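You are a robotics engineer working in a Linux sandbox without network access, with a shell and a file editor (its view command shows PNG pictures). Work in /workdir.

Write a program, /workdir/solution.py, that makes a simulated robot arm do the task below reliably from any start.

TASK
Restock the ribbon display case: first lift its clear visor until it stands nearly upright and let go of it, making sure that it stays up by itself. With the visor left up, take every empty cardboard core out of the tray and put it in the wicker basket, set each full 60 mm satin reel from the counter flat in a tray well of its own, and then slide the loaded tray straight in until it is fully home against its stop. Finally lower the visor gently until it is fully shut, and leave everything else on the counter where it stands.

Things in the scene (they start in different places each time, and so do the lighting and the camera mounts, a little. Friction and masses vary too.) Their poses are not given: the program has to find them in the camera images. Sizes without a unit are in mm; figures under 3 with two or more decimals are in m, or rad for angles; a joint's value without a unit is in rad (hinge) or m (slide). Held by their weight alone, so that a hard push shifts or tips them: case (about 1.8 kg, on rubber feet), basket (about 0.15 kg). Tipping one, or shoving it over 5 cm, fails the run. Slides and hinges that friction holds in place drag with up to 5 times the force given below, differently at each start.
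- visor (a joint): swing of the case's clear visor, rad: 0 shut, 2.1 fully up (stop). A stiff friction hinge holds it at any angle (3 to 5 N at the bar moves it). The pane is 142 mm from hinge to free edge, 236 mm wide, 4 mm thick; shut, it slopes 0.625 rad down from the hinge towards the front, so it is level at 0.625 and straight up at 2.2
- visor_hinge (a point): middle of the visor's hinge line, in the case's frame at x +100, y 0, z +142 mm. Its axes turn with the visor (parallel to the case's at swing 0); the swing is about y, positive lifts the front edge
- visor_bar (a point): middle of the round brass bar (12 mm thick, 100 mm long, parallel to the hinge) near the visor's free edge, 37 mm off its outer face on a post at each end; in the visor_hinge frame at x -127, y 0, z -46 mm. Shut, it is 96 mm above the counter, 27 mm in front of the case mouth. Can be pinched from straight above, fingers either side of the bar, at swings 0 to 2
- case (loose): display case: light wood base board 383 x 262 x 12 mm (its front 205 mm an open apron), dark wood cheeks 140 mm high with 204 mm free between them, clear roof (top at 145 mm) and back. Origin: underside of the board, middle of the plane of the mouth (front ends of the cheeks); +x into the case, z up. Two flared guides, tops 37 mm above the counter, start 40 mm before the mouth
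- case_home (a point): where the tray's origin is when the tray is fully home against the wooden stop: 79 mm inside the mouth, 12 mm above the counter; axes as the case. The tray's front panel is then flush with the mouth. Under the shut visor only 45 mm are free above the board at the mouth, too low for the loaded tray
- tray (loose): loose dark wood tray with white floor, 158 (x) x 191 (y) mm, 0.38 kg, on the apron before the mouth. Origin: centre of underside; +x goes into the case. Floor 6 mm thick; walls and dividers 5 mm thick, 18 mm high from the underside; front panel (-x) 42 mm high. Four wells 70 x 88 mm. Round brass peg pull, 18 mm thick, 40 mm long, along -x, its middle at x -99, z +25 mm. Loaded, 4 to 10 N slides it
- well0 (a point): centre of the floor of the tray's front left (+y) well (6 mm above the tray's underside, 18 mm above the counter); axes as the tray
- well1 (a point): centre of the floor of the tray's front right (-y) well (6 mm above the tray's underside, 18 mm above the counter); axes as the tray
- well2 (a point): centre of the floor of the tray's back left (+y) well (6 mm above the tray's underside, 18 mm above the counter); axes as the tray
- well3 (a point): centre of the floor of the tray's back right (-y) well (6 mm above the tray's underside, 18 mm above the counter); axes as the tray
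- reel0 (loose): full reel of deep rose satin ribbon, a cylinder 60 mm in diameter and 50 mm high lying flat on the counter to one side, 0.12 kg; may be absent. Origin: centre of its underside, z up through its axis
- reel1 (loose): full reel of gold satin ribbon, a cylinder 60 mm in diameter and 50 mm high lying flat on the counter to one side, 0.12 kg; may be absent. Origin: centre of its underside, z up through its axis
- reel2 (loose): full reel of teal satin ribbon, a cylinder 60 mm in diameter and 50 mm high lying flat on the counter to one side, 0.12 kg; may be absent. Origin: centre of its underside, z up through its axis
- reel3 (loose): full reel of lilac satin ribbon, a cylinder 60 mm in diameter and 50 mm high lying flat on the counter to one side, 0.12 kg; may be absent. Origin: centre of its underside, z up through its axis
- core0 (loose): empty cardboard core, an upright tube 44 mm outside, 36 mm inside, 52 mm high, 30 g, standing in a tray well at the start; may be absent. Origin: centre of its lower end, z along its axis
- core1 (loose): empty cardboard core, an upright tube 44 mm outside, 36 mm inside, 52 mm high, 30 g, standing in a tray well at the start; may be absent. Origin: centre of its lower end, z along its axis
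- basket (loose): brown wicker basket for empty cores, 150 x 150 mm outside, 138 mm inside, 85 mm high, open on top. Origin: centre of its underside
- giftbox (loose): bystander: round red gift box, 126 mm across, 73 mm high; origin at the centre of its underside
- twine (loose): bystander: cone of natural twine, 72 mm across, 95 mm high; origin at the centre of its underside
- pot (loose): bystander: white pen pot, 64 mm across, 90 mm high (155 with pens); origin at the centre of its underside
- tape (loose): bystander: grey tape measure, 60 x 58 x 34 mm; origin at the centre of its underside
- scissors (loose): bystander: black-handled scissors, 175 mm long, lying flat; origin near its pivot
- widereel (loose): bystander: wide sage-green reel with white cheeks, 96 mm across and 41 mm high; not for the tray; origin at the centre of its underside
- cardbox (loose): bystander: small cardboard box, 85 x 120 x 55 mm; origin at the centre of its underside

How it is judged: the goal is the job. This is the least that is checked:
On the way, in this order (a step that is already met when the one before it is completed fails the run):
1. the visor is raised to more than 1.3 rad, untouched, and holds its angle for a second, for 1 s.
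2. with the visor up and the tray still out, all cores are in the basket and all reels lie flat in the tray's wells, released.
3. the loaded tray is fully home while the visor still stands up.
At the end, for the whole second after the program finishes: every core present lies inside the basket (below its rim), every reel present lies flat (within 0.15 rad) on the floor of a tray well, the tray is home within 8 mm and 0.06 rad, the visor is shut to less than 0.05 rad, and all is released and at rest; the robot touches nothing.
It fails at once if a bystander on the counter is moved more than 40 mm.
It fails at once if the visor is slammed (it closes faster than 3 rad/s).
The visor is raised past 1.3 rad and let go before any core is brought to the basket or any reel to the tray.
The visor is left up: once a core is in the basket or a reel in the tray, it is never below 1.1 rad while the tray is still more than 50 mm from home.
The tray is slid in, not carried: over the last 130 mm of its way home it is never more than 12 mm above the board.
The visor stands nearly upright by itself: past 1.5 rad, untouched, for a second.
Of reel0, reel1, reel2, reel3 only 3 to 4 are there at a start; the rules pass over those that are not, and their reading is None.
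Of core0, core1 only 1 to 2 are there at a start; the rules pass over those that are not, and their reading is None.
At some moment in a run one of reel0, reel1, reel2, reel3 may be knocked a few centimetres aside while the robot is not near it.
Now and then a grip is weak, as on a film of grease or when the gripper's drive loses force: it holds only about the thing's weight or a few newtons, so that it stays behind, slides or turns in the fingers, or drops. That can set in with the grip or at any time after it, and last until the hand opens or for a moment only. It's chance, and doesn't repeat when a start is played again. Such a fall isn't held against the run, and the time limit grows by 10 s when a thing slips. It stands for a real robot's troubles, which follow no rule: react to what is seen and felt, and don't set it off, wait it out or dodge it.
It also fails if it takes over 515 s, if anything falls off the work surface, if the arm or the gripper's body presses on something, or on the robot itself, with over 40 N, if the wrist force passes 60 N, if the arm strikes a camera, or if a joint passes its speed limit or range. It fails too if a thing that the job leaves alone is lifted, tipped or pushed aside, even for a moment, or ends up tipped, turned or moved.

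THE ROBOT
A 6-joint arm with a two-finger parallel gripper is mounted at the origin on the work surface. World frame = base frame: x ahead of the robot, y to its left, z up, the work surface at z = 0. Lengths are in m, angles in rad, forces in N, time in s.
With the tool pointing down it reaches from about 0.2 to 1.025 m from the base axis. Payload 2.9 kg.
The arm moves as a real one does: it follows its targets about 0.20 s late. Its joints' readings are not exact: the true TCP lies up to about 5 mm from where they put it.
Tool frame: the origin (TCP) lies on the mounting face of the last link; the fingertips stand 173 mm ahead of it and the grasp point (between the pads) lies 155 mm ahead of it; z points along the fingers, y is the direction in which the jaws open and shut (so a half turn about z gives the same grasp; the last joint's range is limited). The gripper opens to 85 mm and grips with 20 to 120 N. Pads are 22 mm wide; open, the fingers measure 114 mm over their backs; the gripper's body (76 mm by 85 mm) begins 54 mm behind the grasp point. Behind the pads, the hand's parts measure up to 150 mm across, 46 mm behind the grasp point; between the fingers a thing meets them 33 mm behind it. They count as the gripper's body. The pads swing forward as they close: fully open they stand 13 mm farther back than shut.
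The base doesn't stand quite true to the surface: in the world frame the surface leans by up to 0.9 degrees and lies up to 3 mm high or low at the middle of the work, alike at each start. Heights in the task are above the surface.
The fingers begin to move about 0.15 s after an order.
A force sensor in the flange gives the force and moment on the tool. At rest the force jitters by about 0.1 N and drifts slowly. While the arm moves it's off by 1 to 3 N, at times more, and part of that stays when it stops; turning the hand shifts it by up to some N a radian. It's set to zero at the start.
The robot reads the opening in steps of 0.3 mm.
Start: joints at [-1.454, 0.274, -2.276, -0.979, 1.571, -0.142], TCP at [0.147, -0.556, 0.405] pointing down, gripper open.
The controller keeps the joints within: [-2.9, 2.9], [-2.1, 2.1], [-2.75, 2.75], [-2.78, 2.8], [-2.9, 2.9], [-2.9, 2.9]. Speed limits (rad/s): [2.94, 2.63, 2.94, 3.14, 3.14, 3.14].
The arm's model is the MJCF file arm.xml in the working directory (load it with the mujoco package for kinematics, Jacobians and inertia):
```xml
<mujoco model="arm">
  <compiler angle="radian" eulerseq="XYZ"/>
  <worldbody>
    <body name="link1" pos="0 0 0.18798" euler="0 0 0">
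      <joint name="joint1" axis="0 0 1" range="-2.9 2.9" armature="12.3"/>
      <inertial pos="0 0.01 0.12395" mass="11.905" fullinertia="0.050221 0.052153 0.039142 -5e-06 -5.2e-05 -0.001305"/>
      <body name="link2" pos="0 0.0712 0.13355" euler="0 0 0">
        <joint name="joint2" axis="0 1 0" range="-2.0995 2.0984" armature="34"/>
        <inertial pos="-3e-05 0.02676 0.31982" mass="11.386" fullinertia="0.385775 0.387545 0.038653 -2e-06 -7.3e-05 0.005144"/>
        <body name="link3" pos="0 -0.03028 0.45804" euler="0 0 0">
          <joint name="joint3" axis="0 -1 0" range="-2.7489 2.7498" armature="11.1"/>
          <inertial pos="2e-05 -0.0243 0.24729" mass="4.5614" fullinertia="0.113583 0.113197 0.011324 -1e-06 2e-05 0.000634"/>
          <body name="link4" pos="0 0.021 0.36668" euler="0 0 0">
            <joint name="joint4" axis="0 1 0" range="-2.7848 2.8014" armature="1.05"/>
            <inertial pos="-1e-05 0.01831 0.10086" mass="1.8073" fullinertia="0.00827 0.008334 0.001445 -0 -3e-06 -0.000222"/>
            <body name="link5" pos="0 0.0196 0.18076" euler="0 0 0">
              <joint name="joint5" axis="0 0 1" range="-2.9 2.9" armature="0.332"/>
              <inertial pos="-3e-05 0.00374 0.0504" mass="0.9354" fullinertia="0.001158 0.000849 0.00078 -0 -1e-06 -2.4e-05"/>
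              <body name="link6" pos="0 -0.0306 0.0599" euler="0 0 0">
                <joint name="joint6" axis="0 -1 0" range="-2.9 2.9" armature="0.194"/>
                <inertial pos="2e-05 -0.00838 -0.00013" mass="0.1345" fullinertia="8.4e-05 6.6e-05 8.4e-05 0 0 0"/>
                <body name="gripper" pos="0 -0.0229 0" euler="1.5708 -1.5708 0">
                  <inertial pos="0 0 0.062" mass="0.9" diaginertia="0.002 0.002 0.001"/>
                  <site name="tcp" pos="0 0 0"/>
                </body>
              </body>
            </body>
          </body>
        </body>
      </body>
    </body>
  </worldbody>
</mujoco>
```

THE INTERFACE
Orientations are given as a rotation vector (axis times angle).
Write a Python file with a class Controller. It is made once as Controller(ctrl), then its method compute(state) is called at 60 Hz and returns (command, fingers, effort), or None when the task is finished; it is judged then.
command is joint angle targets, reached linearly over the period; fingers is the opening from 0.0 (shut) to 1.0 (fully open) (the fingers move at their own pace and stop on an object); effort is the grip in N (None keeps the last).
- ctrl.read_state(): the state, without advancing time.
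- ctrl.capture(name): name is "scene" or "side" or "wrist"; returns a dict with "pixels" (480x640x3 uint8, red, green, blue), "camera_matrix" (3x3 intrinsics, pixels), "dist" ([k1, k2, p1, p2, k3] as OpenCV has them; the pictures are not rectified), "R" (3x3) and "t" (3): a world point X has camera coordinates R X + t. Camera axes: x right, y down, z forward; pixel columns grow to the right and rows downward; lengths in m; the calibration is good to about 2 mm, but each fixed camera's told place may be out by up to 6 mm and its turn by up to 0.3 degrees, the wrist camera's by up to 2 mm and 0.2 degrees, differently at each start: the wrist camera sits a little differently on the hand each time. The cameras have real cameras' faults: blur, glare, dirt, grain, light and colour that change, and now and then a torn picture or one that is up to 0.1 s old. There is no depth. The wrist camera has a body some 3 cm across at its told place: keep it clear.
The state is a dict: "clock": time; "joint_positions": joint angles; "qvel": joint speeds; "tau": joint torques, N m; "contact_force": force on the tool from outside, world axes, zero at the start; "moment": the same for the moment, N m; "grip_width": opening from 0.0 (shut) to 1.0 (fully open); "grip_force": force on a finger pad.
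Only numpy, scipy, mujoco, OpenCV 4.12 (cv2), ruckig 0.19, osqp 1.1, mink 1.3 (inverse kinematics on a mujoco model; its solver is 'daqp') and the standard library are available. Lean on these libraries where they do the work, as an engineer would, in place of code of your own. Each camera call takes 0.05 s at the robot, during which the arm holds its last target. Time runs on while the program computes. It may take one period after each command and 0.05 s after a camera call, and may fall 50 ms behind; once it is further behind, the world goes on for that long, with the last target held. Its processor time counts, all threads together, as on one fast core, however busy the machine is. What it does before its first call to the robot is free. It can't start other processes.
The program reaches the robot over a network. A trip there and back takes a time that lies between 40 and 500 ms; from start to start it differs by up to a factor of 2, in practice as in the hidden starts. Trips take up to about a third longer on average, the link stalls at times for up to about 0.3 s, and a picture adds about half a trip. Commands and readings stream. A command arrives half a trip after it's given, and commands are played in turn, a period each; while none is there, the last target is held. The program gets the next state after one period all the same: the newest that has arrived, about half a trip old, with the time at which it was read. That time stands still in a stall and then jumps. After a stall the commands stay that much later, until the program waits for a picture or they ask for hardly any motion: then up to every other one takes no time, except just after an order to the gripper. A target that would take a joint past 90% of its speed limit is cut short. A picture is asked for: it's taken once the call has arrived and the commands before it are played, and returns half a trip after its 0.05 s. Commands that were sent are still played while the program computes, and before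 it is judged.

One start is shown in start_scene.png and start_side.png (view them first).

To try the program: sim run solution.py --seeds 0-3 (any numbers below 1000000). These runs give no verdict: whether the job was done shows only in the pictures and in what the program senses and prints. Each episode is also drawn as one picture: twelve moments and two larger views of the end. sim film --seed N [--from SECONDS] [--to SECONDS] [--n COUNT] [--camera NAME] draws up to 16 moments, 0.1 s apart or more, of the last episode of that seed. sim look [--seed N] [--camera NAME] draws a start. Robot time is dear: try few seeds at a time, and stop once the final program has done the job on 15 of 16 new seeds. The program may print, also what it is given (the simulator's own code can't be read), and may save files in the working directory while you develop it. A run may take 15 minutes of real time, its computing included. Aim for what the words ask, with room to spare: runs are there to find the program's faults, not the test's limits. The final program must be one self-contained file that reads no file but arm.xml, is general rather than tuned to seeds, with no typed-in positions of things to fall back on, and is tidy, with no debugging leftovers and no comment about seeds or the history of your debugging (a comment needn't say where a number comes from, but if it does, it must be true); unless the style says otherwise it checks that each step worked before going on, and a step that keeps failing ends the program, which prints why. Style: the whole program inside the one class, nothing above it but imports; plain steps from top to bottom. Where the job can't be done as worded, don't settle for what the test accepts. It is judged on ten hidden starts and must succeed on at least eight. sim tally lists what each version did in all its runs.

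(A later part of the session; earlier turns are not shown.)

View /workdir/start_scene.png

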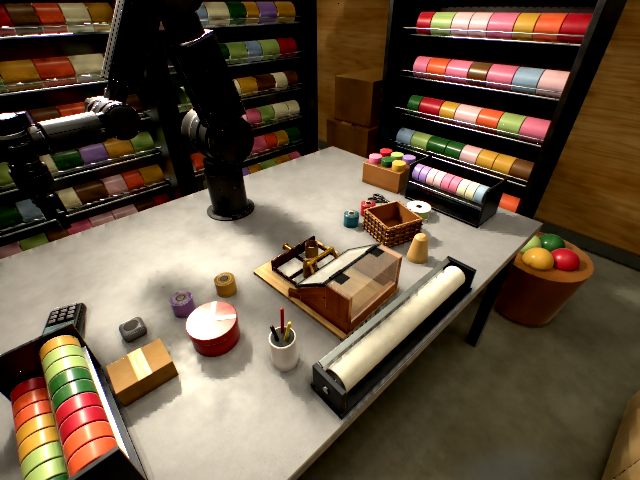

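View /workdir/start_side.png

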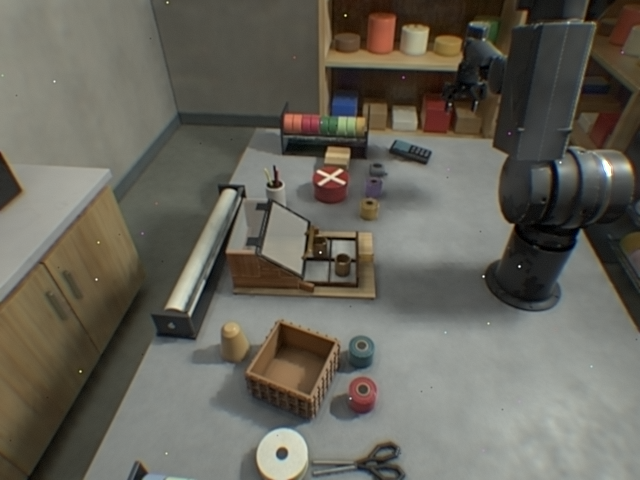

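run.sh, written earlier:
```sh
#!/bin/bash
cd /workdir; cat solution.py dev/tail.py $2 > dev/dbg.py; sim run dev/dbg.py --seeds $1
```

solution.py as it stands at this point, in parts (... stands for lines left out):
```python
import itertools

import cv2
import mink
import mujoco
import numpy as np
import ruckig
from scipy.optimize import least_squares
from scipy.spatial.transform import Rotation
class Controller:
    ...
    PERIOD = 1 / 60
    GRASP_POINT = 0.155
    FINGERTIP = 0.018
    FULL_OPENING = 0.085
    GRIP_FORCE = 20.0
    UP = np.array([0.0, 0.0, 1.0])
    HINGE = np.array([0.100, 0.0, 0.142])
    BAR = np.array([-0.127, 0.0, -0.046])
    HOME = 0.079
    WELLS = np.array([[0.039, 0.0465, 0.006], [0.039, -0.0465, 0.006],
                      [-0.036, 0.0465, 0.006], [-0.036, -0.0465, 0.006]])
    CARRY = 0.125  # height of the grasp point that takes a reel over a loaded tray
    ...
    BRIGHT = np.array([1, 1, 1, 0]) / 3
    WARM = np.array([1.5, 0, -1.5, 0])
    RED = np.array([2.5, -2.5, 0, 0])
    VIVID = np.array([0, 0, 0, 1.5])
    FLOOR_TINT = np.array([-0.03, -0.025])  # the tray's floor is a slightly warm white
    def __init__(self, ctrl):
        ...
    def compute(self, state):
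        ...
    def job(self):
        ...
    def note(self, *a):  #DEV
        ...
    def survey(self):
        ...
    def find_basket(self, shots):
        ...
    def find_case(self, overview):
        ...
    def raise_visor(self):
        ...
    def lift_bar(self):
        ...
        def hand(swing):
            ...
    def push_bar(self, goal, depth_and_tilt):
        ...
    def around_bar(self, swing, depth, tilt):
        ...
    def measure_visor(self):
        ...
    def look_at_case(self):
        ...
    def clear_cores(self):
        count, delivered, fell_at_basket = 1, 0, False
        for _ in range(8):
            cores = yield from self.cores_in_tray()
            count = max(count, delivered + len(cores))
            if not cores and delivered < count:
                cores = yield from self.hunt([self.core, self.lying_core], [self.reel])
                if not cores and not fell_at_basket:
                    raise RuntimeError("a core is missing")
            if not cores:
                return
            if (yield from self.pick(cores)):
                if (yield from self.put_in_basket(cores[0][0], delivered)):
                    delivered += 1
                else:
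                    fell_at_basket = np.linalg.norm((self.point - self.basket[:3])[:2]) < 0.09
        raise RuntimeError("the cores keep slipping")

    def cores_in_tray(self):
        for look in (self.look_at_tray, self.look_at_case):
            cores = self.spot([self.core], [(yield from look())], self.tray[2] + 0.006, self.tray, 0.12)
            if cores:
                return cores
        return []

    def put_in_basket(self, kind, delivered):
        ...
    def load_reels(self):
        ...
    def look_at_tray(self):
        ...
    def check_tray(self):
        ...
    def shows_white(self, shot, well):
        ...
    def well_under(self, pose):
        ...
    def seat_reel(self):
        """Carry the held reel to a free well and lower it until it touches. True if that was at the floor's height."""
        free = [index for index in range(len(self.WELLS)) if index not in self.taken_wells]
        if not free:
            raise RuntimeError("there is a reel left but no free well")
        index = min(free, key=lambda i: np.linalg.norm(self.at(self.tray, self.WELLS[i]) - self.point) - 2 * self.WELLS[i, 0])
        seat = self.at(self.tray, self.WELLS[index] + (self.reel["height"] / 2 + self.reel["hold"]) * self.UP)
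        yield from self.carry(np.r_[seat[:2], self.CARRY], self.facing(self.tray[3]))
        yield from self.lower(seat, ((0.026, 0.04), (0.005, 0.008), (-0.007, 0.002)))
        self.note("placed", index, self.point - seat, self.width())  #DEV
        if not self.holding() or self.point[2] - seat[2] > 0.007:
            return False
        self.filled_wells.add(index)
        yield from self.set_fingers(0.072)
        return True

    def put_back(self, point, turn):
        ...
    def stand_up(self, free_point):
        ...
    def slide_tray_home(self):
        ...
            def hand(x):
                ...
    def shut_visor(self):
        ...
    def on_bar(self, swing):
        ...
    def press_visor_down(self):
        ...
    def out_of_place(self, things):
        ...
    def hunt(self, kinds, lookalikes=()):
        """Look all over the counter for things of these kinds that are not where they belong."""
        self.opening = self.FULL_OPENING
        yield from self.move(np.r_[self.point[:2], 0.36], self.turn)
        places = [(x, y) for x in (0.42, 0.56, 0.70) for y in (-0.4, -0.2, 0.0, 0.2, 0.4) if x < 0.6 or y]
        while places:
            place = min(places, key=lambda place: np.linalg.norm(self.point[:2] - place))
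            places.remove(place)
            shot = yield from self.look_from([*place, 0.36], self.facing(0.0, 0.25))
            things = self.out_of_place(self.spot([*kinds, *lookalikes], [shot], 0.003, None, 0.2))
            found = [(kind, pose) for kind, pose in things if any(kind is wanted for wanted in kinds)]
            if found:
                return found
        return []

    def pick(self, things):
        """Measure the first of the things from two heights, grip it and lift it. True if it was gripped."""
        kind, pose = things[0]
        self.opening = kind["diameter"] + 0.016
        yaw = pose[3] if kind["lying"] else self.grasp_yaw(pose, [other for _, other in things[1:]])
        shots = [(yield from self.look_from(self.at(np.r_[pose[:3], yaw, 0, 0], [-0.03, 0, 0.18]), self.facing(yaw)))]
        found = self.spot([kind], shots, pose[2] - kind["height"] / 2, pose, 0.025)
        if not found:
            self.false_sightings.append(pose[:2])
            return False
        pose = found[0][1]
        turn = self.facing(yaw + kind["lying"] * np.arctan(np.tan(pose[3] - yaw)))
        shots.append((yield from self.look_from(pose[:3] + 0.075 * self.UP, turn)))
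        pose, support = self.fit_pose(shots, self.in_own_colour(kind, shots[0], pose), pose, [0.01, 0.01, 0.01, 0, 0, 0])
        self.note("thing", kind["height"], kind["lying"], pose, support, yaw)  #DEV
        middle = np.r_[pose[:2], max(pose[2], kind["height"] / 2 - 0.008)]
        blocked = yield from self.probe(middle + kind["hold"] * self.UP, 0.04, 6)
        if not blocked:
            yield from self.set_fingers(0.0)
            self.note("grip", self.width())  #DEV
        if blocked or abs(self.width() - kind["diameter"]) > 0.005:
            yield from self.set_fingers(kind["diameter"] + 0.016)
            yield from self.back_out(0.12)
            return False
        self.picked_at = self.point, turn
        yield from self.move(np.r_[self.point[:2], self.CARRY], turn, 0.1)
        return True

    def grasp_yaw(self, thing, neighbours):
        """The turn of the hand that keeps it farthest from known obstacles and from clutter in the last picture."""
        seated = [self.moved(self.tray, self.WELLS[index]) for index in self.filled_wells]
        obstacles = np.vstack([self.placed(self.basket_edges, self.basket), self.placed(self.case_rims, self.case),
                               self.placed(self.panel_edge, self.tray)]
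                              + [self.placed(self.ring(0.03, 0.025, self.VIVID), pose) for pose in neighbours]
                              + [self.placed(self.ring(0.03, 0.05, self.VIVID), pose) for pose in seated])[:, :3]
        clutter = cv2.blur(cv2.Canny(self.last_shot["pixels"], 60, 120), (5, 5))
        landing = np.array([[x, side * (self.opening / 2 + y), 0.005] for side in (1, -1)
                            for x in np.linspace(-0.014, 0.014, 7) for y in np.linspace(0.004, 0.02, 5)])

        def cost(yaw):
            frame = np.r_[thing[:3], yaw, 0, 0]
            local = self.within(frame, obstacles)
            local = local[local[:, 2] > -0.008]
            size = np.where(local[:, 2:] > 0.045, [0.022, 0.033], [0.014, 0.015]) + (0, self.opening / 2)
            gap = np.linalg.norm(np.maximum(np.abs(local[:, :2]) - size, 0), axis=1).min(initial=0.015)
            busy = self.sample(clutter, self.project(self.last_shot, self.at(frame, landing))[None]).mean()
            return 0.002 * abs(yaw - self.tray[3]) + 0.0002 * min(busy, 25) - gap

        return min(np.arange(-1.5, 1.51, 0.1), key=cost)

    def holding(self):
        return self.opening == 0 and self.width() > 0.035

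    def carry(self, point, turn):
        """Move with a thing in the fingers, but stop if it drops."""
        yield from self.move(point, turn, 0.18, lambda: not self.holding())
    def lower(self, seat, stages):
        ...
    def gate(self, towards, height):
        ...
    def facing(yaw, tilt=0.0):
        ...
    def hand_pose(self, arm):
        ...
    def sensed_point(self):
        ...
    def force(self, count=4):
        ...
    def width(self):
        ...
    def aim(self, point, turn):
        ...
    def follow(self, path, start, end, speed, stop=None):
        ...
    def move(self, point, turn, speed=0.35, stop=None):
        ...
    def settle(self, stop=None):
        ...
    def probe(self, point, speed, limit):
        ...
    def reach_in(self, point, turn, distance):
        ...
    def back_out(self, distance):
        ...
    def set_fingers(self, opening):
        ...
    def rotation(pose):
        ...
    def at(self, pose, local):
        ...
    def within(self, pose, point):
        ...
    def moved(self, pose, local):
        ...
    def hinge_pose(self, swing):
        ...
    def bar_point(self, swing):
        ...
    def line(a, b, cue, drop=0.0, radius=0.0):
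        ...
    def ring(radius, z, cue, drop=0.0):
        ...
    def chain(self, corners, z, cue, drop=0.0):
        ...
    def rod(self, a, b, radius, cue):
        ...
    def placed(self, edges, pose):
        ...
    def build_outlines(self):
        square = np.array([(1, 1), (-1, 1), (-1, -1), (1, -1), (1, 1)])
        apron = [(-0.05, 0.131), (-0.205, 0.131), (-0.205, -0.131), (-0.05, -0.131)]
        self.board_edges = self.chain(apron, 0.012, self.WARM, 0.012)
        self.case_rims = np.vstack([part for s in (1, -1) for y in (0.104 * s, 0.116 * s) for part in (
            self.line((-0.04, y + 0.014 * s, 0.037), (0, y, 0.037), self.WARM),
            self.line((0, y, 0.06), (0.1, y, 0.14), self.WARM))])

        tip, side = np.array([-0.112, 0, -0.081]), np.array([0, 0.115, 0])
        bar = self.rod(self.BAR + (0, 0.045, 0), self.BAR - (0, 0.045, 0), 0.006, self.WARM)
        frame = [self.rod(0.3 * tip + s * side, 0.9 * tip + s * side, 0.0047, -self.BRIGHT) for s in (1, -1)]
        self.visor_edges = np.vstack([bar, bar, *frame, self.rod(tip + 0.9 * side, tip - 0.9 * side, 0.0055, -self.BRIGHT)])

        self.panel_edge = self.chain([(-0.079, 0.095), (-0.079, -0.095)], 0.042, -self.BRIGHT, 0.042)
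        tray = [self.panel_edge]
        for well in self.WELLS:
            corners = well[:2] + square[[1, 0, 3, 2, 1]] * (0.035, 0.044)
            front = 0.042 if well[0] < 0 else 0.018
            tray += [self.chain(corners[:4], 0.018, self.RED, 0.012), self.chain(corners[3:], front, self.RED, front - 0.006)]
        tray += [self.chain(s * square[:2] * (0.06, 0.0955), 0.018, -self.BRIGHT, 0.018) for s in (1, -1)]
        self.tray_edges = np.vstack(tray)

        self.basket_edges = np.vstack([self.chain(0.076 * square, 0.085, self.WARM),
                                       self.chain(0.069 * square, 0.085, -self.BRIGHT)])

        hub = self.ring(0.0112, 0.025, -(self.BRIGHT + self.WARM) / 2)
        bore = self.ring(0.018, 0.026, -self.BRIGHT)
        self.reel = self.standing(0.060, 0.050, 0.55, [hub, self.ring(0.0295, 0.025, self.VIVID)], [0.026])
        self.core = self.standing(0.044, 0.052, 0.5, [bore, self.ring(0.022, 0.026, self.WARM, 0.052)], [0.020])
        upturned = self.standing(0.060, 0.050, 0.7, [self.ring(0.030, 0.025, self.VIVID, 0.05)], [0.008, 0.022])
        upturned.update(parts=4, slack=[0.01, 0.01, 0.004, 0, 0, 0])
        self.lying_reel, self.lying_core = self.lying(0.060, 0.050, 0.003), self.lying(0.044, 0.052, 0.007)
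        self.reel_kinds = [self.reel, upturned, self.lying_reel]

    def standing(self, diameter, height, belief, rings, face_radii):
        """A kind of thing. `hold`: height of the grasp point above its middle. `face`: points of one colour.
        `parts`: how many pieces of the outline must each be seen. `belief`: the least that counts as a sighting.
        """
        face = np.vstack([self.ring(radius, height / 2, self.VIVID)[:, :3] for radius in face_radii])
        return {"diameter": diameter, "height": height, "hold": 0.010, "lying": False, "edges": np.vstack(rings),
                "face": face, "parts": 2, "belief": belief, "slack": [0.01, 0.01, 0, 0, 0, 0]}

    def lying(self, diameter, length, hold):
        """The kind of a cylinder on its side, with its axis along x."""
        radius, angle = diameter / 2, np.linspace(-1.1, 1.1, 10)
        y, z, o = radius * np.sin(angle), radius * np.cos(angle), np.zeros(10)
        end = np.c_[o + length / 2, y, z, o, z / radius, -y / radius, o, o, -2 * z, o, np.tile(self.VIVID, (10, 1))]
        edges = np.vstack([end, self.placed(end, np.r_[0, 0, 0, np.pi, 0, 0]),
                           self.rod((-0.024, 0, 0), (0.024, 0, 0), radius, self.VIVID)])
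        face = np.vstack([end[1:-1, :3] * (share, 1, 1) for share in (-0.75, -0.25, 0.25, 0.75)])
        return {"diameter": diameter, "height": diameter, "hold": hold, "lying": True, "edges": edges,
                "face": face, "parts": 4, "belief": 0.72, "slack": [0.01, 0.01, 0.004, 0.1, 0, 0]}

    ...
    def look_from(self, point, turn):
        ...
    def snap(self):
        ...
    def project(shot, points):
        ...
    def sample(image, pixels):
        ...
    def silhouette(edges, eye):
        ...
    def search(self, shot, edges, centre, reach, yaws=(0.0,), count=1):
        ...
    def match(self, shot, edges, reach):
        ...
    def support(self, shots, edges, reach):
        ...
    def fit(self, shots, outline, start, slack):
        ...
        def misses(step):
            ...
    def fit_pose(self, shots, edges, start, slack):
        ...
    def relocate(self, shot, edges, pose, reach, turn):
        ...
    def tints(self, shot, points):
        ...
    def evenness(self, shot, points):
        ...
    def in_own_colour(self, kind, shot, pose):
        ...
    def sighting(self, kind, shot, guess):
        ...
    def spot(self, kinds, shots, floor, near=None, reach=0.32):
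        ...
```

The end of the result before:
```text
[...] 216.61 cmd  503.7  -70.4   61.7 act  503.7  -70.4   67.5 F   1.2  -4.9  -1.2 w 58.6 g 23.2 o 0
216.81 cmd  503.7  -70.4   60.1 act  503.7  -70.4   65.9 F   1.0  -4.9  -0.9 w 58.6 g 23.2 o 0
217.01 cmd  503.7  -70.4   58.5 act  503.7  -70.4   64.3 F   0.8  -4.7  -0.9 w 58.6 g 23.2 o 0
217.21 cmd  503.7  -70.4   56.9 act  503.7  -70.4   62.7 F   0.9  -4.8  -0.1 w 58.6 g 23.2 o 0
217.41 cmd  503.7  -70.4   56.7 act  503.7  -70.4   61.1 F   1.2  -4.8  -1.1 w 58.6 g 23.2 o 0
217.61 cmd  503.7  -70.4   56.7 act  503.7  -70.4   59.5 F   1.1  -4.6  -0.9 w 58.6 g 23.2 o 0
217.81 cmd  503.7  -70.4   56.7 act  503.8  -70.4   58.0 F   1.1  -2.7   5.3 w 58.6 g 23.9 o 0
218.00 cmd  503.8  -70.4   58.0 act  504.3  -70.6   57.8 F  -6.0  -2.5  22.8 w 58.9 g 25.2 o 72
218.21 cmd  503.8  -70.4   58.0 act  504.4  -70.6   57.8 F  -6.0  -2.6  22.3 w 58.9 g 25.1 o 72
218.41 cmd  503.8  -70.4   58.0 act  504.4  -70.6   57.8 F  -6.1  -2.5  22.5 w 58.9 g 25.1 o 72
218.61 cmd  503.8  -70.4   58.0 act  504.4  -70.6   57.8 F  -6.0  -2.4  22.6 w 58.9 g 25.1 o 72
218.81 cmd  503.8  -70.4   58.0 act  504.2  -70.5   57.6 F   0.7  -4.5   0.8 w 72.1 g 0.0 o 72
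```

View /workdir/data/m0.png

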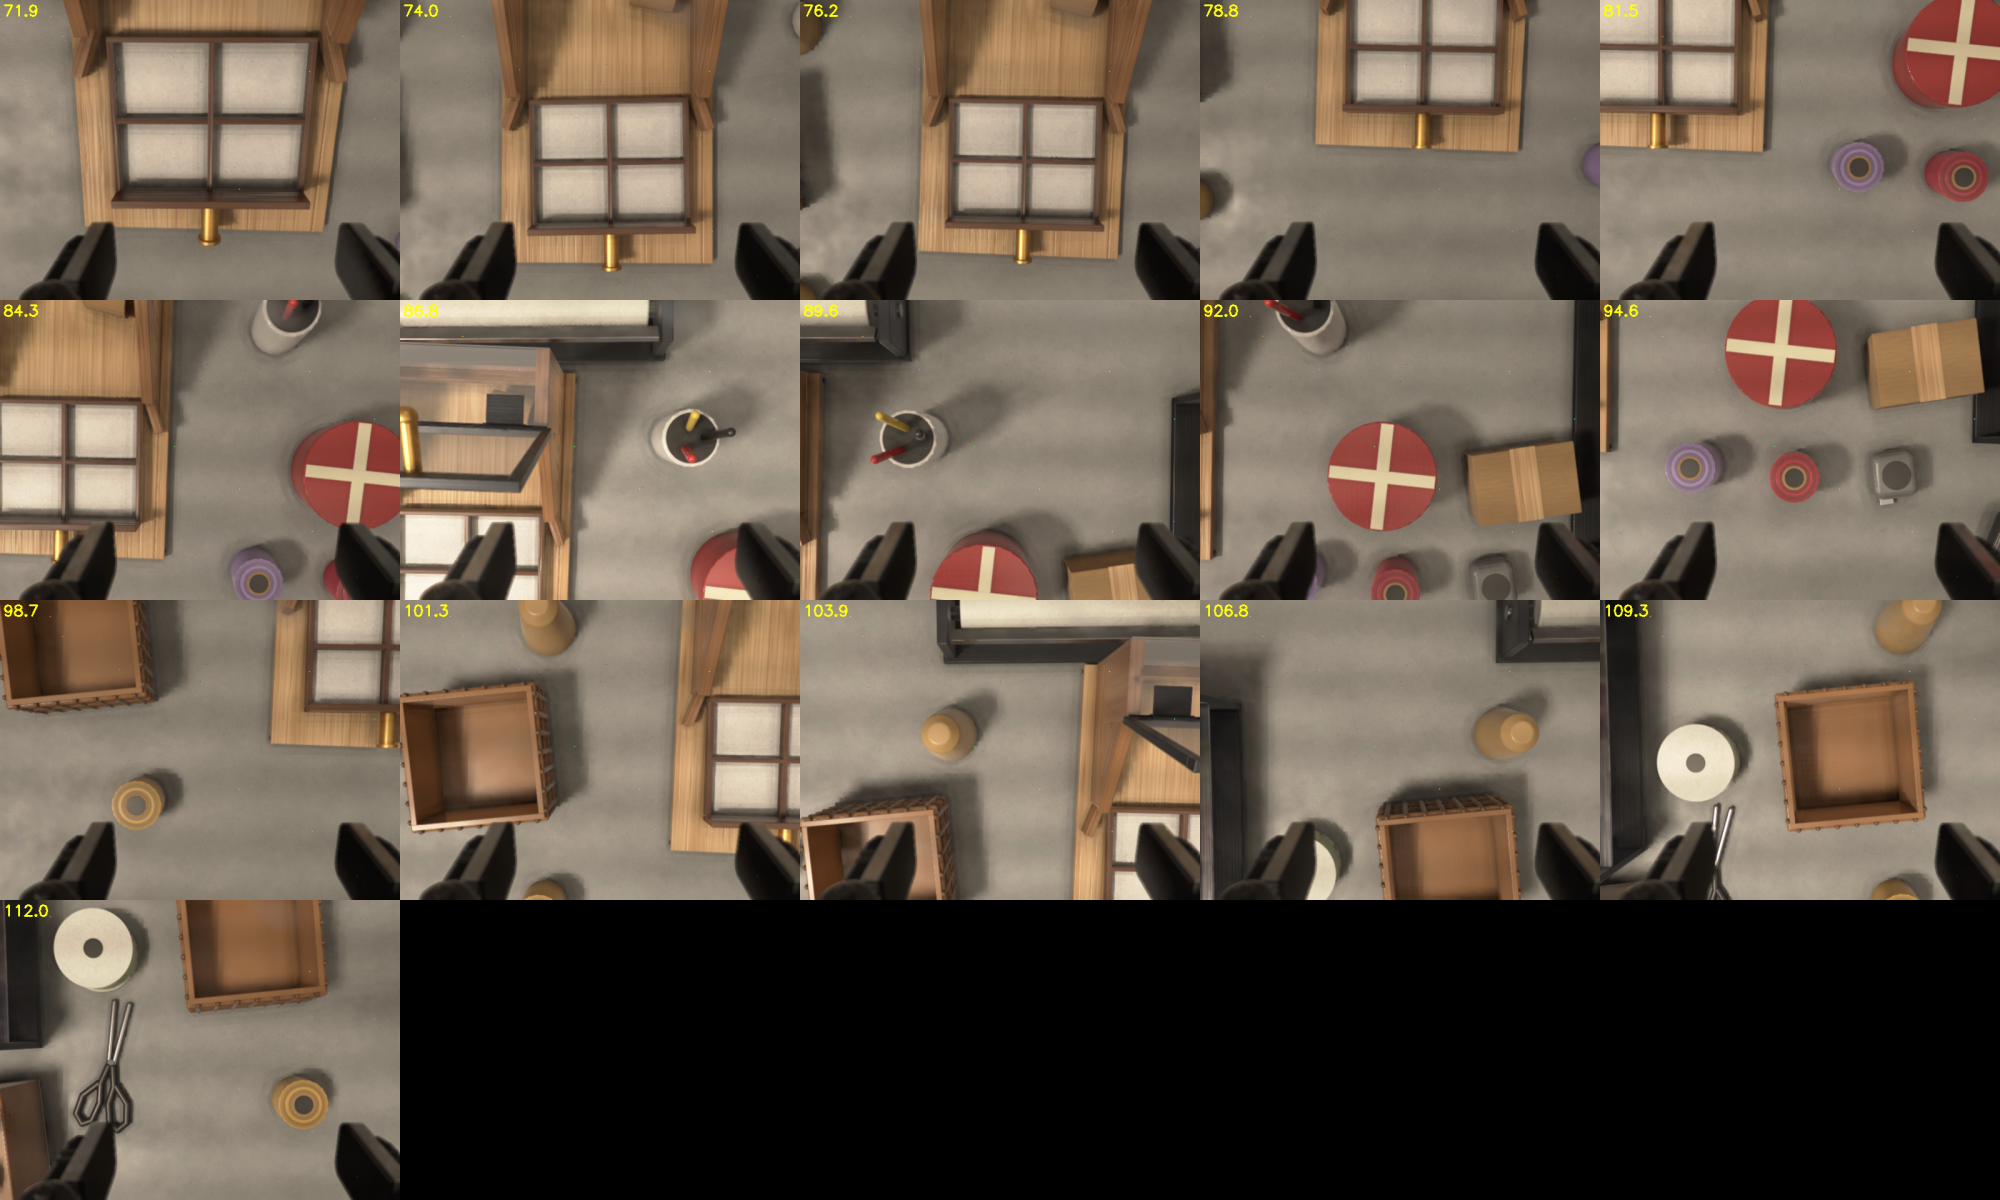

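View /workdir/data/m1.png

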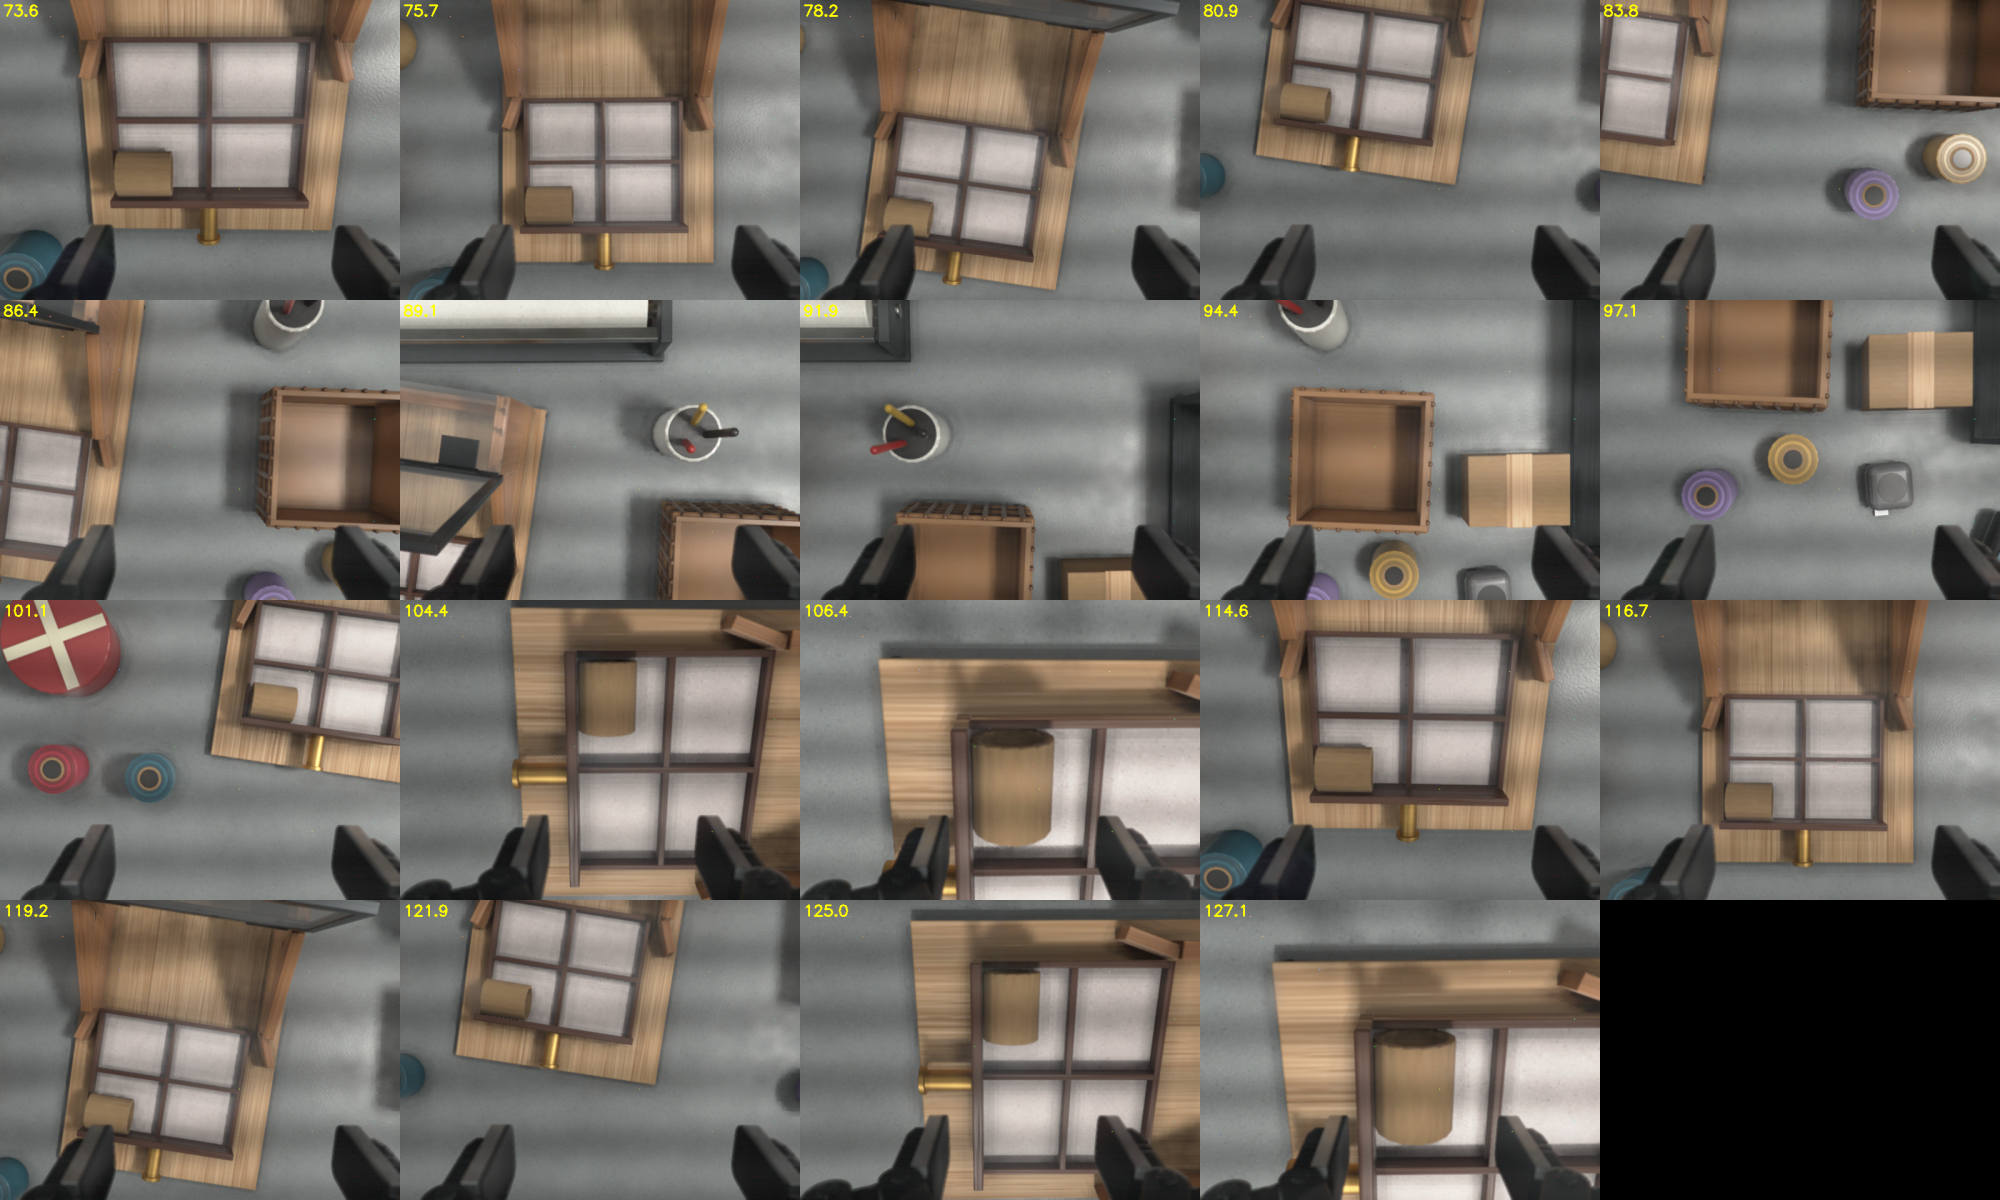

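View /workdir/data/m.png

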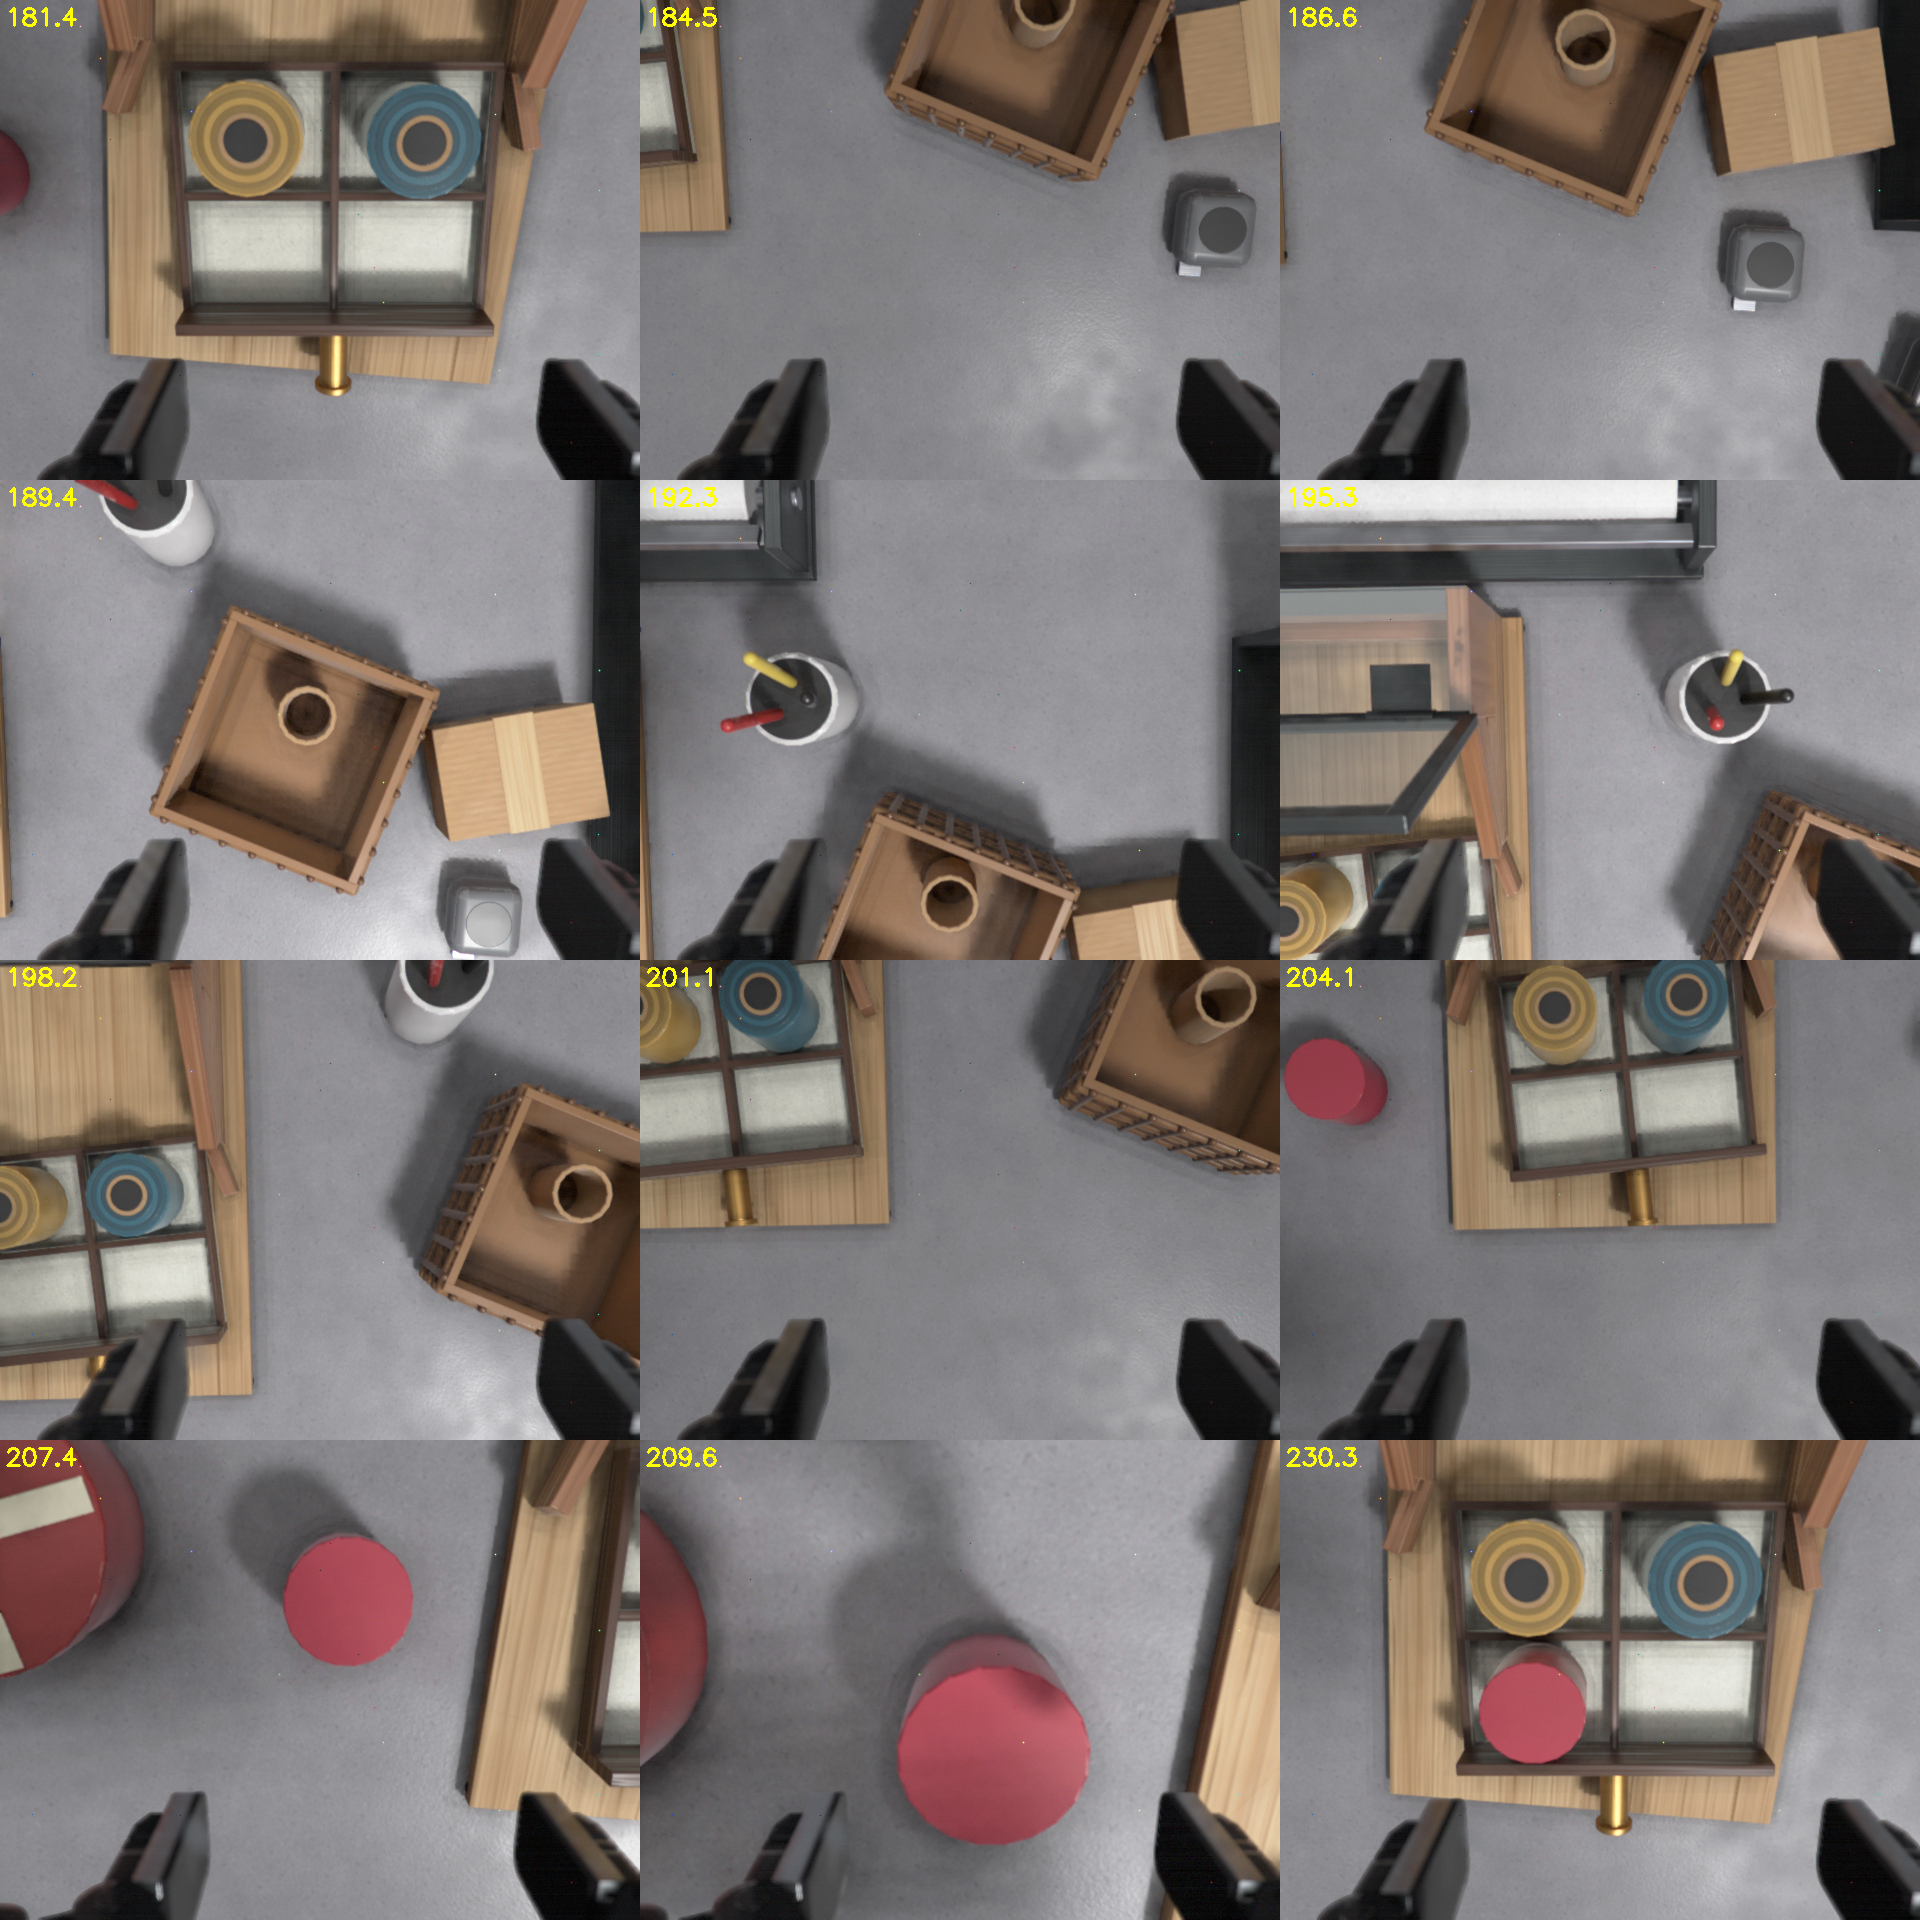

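```bash
cd /workdir && python - <<'E'
s=open('solution.py').read()
def rep(a,b):
    global s
    assert s.count(a)==1,(a,s.count(a)); s=s.replace(a,b)
def sub(a,b,new):
    global s
    i=s.index(a); j=s.index(b,i); s=s[:i]+new+s[j:]
rep("cores = yield from self.cores_in_tray()","cores = yield from self.cores_in_tray(self.core)")
rep("                cores = yield from self.hunt([self.core, self.lying_core], [self.reel])\n",
"                cores = yield from self.cores_in_tray(self.lying_core)\n                cores = cores or (yield from self.hunt([self.core, self.lying_core], [self.reel]))\n")
rep("def cores_in_tray(self):","def cores_in_tray(self, kind):")
rep("self.spot([self.core], [(yield","self.spot([kind], [(yield")
rep("self.point[2] - seat[2] > 0.007","self.point[2] - seat[2] > 0.009")
rep("key=lambda place: np.linalg.norm(self.point[:2] - place))","key=lambda place: math.dist(place, self.point[:2]) + 3 * math.dist(place, self.tray[:2]))")
rep("import itertools\n","import itertools\nimport math\n")
sub("        self.opening = kind[\"diameter\"] + 0.016\n","        shots = [(yield",'''        yaw, span = self.choose_grasp(kind, pose, [other for _, other in things[1:]])
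        self.opening = span + 0.016
''')
rep('''        pose = found[0][1]
        turn = self.facing(yaw + kind["lying"] * np.arctan(np.tan(pose[3] - yaw)))
''','''        turn = self.facing(yaw + np.arctan(np.tan(found[0][1][3] - pose[3])))
        pose = found[0][1]
''')
rep('''abs(self.width() - kind["diameter"]) > 0.005:
            yield from self.set_fingers(kind["diameter"] + 0.016)''','''abs(self.width() - span) > 0.005:
            yield from self.set_fingers(span + 0.016)''')
sub("    def grasp_yaw(","    def holding(",'''    def choose_grasp(self, kind, thing, neighbours):
        """The (yaw, span) that keeps the hand farthest from known obstacles and from clutter in the last picture."""
        seated = [self.moved(self.tray, self.WELLS[index] + 0.025 * self.UP) for index in self.filled_wells]
        obstacles = np.vstack([self.placed(self.basket_edges, self.basket), self.placed(self.case_rims, self.case),
                               self.placed(self.panel_edge, self.tray)]
                              + [self.placed(self.reel["edges"], pose) for pose in neighbours + seated])[:, :3]
        clutter = cv2.blur(cv2.Canny(self.last_shot["pixels"], 60, 120), (5, 5))

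        def cost(grasp):
            yaw, span = grasp
            frame, pad = np.r_[thing[:3], yaw, 0, 0], span / 2 + 0.008
            local = self.within(frame, obstacles)
            local = local[local[:, 2] > -0.008]
            size = np.where(local[:, 2:] > 0.045, [0.022, pad + 0.033], [0.014, pad + 0.015])
            gap = np.linalg.norm(np.maximum(np.abs(local[:, :2]) - size, 0), axis=1).min(initial=0.015)
            landing = [[x, side * (pad + y), 0.005] for side in (1, -1)
                       for x in np.linspace(-0.014, 0.014, 7) for y in np.linspace(0.004, 0.02, 5)]
            busy = self.sample(clutter, self.project(self.last_shot, self.at(frame, landing))[None]).mean()
            return 0.002 * abs(yaw - self.tray[3]) + 0.0002 * min(busy, 25) - gap

        return min(((np.arctan(np.tan(thing[3] + yaw)), span) for yaw, span in kind["grasps"]), key=cost)

''')
rep('''        self.lying_reel, self.lying_core = self.lying(0.060, 0.050, 0.003), self.lying(0.044, 0.052, 0.007)
''','''        self.lying_reel, self.lying_core = self.lying(0.060, 0.050, 0.003), self.lying(0.044, 0.052, 0.007)
        self.lying_core["grasps"].append((np.pi / 2, 0.052))
''')
rep('''"face": face, "parts": 2, "belief": belief, "slack": [0.01, 0.01, 0, 0, 0, 0]}''','''"face": face, "parts": 2, "belief": belief, "slack": [0.01, 0.01, 0, 0, 0, 0],
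                "grasps": [(yaw, diameter) for yaw in np.arange(-1.5, 1.51, 0.1)]}''')
rep('''"slack": [0.01, 0.01, 0.004, 0.1, 0, 0]}''','''"slack": [0.01, 0.01, 0.004, 0.1, 0, 0],
                "grasps": [(0.0, diameter)]}''')
open('solution.py','w').write(s)
E
cat > dev/x5.py <<'E'
    def job(s):
        s.arm.update(np.array(s.state["joint_positions"]))
        s.point, s.turn = s.hand_pose(s.arm)
        yield from s.survey()
        side=1 if int(s.case[0]*1e4)%2 else -1
        shot = yield from s.look_from([0.41, 0.33 * side, 0.36], s.facing(0.0, 0.2))
        reels = s.out_of_place(s.spot([s.reel], [shot], 0.0))
        yield from s.pick(reels); spot=s.picked_at[0]
        for k in range(2):
            yield from s.stand_up(spot)
            shot = yield from s.look_from([0.43, 0.25 * side, 0.36], s.facing(0.0, 0.25))
            reels = s.out_of_place(s.spot(s.reel_kinds, [shot], 0.0,None,.2))
            reels.sort(key=lambda r:r[0] is s.reel); s.note('seen',[(r[0]['lying'],r[0]['parts'],r[1]) for r in reels])
            if k or not reels or not reels[0][0]['lying'] or not (yield from s.pick(reels)): return
E
time dev/run.sh 21-24 dev/x5.py 2>&1 | grep -v "case moved\| tray \[" | cut -c1-250
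```

```text
seed 21: ran (58.58 s, 2.58 s of it while the program computed)
  peaks (forces smoothed over 0.04 s; joint_speed as a share of its limit): {'wrist_N': 22.01, 'joint_speed': 0.65}
  printed:
    LOG data/run_523.pkl
       7.9 basket [ 0.574   0.3705  0.     -0.2379  0.      0.    ] 0.826
      18.1 case [ 0.6366  0.0104 -0.0049 -0.1378  0.0184 -0.0057] 0.928 [0.0008 0.0004 0.    ]
      18.1 reel count 3
      26.3 thing 0.050 False [0.4132 0.2808 0.0208 0.     0.     0.    ] 0.961 -0.500
      30.8 grip 0.059
      45.8 stood True [-0.0001  0.0002  0.0032] 0.059
      52.8 seen [(True, 4, array([ 0.39  ,  0.2454,  0.0105, -1.2854,  0.    ,  0.    ])), (False, 2, array([0.4577, 0.357 , 0.025 , 0.    , 0.    , 0.    ]))]
seed 22: ran (82.63 s, 2.9 s of it while the program computed)
  peaks (forces smoothed over 0.04 s; joint_speed as a share of its limit): {'wrist_N': 21.13, 'joint_speed': 0.65}
  printed:
    LOG data/run_524.pkl
       7.6 basket [ 0.5615  0.377   0.     -0.1454  0.      0.    ] 0.779
      16.9 case [ 0.6333  0.022  -0.0047  0.1718  0.0174 -0.0008] 0.934 [0.0002 0.0001 0.    ]
      16.9 reel count 3
      24.7 thing 0.050 False [ 0.412  -0.3815  0.0286  0.      0.      0.    ] 0.933 0.200
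      28.5 grip 0.059
      41.1 stood True [ 0.     -0.      0.0095] 0.059
      48.0 seen [(True, 4, array([ 0.3528, -0.3039,  0.0284,  1.136 ,  0.    ,  0.    ]))]
      53.4 thing 0.060 True [ 0.3526 -0.3028  0.0311  1.1434  0.      0.    ] 0.844 1.136
      57.3 grip 0.059
      73.0 stood True [ 0.     -0.      0.0024] 0.059
      80.0 seen [(False, 2, array([ 0.3569, -0.2998,  0.025 ,  0.    ,  0.    ,  0.    ]))]
seed 23: ran (79.68 s, 3.51 s of it while the program computed)
  peaks (forces smoothed over 0.04 s; joint_speed as a share of its limit): {'wrist_N': 24.44, 'joint_speed': 0.65}
  printed:
    LOG data/run_521.pkl
       7.4 basket [0.5557 0.3614 0.     0.1576 0.     0.    ] 0.874
      17.0 case [ 0.6335  0.013  -0.0041 -0.1298  0.0214 -0.0073] 0.942 [-0.0012  0.0004  0.    ]
      17.0 reel count 3
      24.4 thing 0.050 False [ 0.4357 -0.2611  0.0283  0.      0.      0.    ] 0.949 -0.100
      28.0 grip 0.059
      39.5 stood True [ 0.     -0.      0.0118] 0.059
      46.3 seen [(True, 4, array([ 0.4082, -0.2196,  0.029 , -1.7923,  0.    ,  0.    ]))]
      51.4 thing 0.060 True [ 0.4082 -0.2191  0.0314 -1.7819  0.      0.    ] 0.960 1.349
      55.2 grip 0.059
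      70.2 stood True [ 0.     -0.      0.0031] 0.059
      77.1 seen [(False, 2, array([ 0.4101, -0.2198,  0.025 ,  0.    ,  0.    ,  0.    ]))]
seed 24: ran (62.22 s, 2.88 s of it while the program computed)
  peaks (forces smoothed over 0.04 s; joint_speed as a share of its limit): {'wrist_N': 21.82, 'joint_speed': 0.65}
  printed:
    LOG data/run_522.pkl
       7.6 basket [ 0.5692 -0.3671  0.     -0.1262  0.      0.    ] 0.765
      17.4 case [ 0.6205 -0.0033 -0.0034  0.0135  0.0159 -0.0027] 0.926 [ 0.0025 -0.0021  0.    ]
      17.4 reel count 3
      25.2 thing 0.050 False [ 0.4202 -0.2824  0.026   0.      0.      0.    ] 0.934 0.000
      29.1 grip 0.059
      41.5 stood True [ 0.     -0.      0.0072] 0.059
      48.4 seen [(True, 4, array([ 0.4733, -0.3241, -0.0041,  1.3592,  0.    ,  0.    ])), (False, 2, array([ 0.4081, -0.383 ,  0.025 ,  0.    ,  0.    ,  0.    ]))]
      53.7 thing 0.060 True [ 0.4732 -0.3189  0.0276 -1.7799  0.      0.    ] 0.925 1.359
seed 21 drawn, picture: /workdir/pics/film_68_21.png
seed 22 drawn, picture: /workdir/pics/film_68_22.png
seed 23 drawn, picture: /workdir/pics/film_68_23.png
seed 24 drawn, picture: /workdir/pics/film_68_24.png
4 run

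real	1m44.826s
user	0m0.036s
sys	0m0.009s
```

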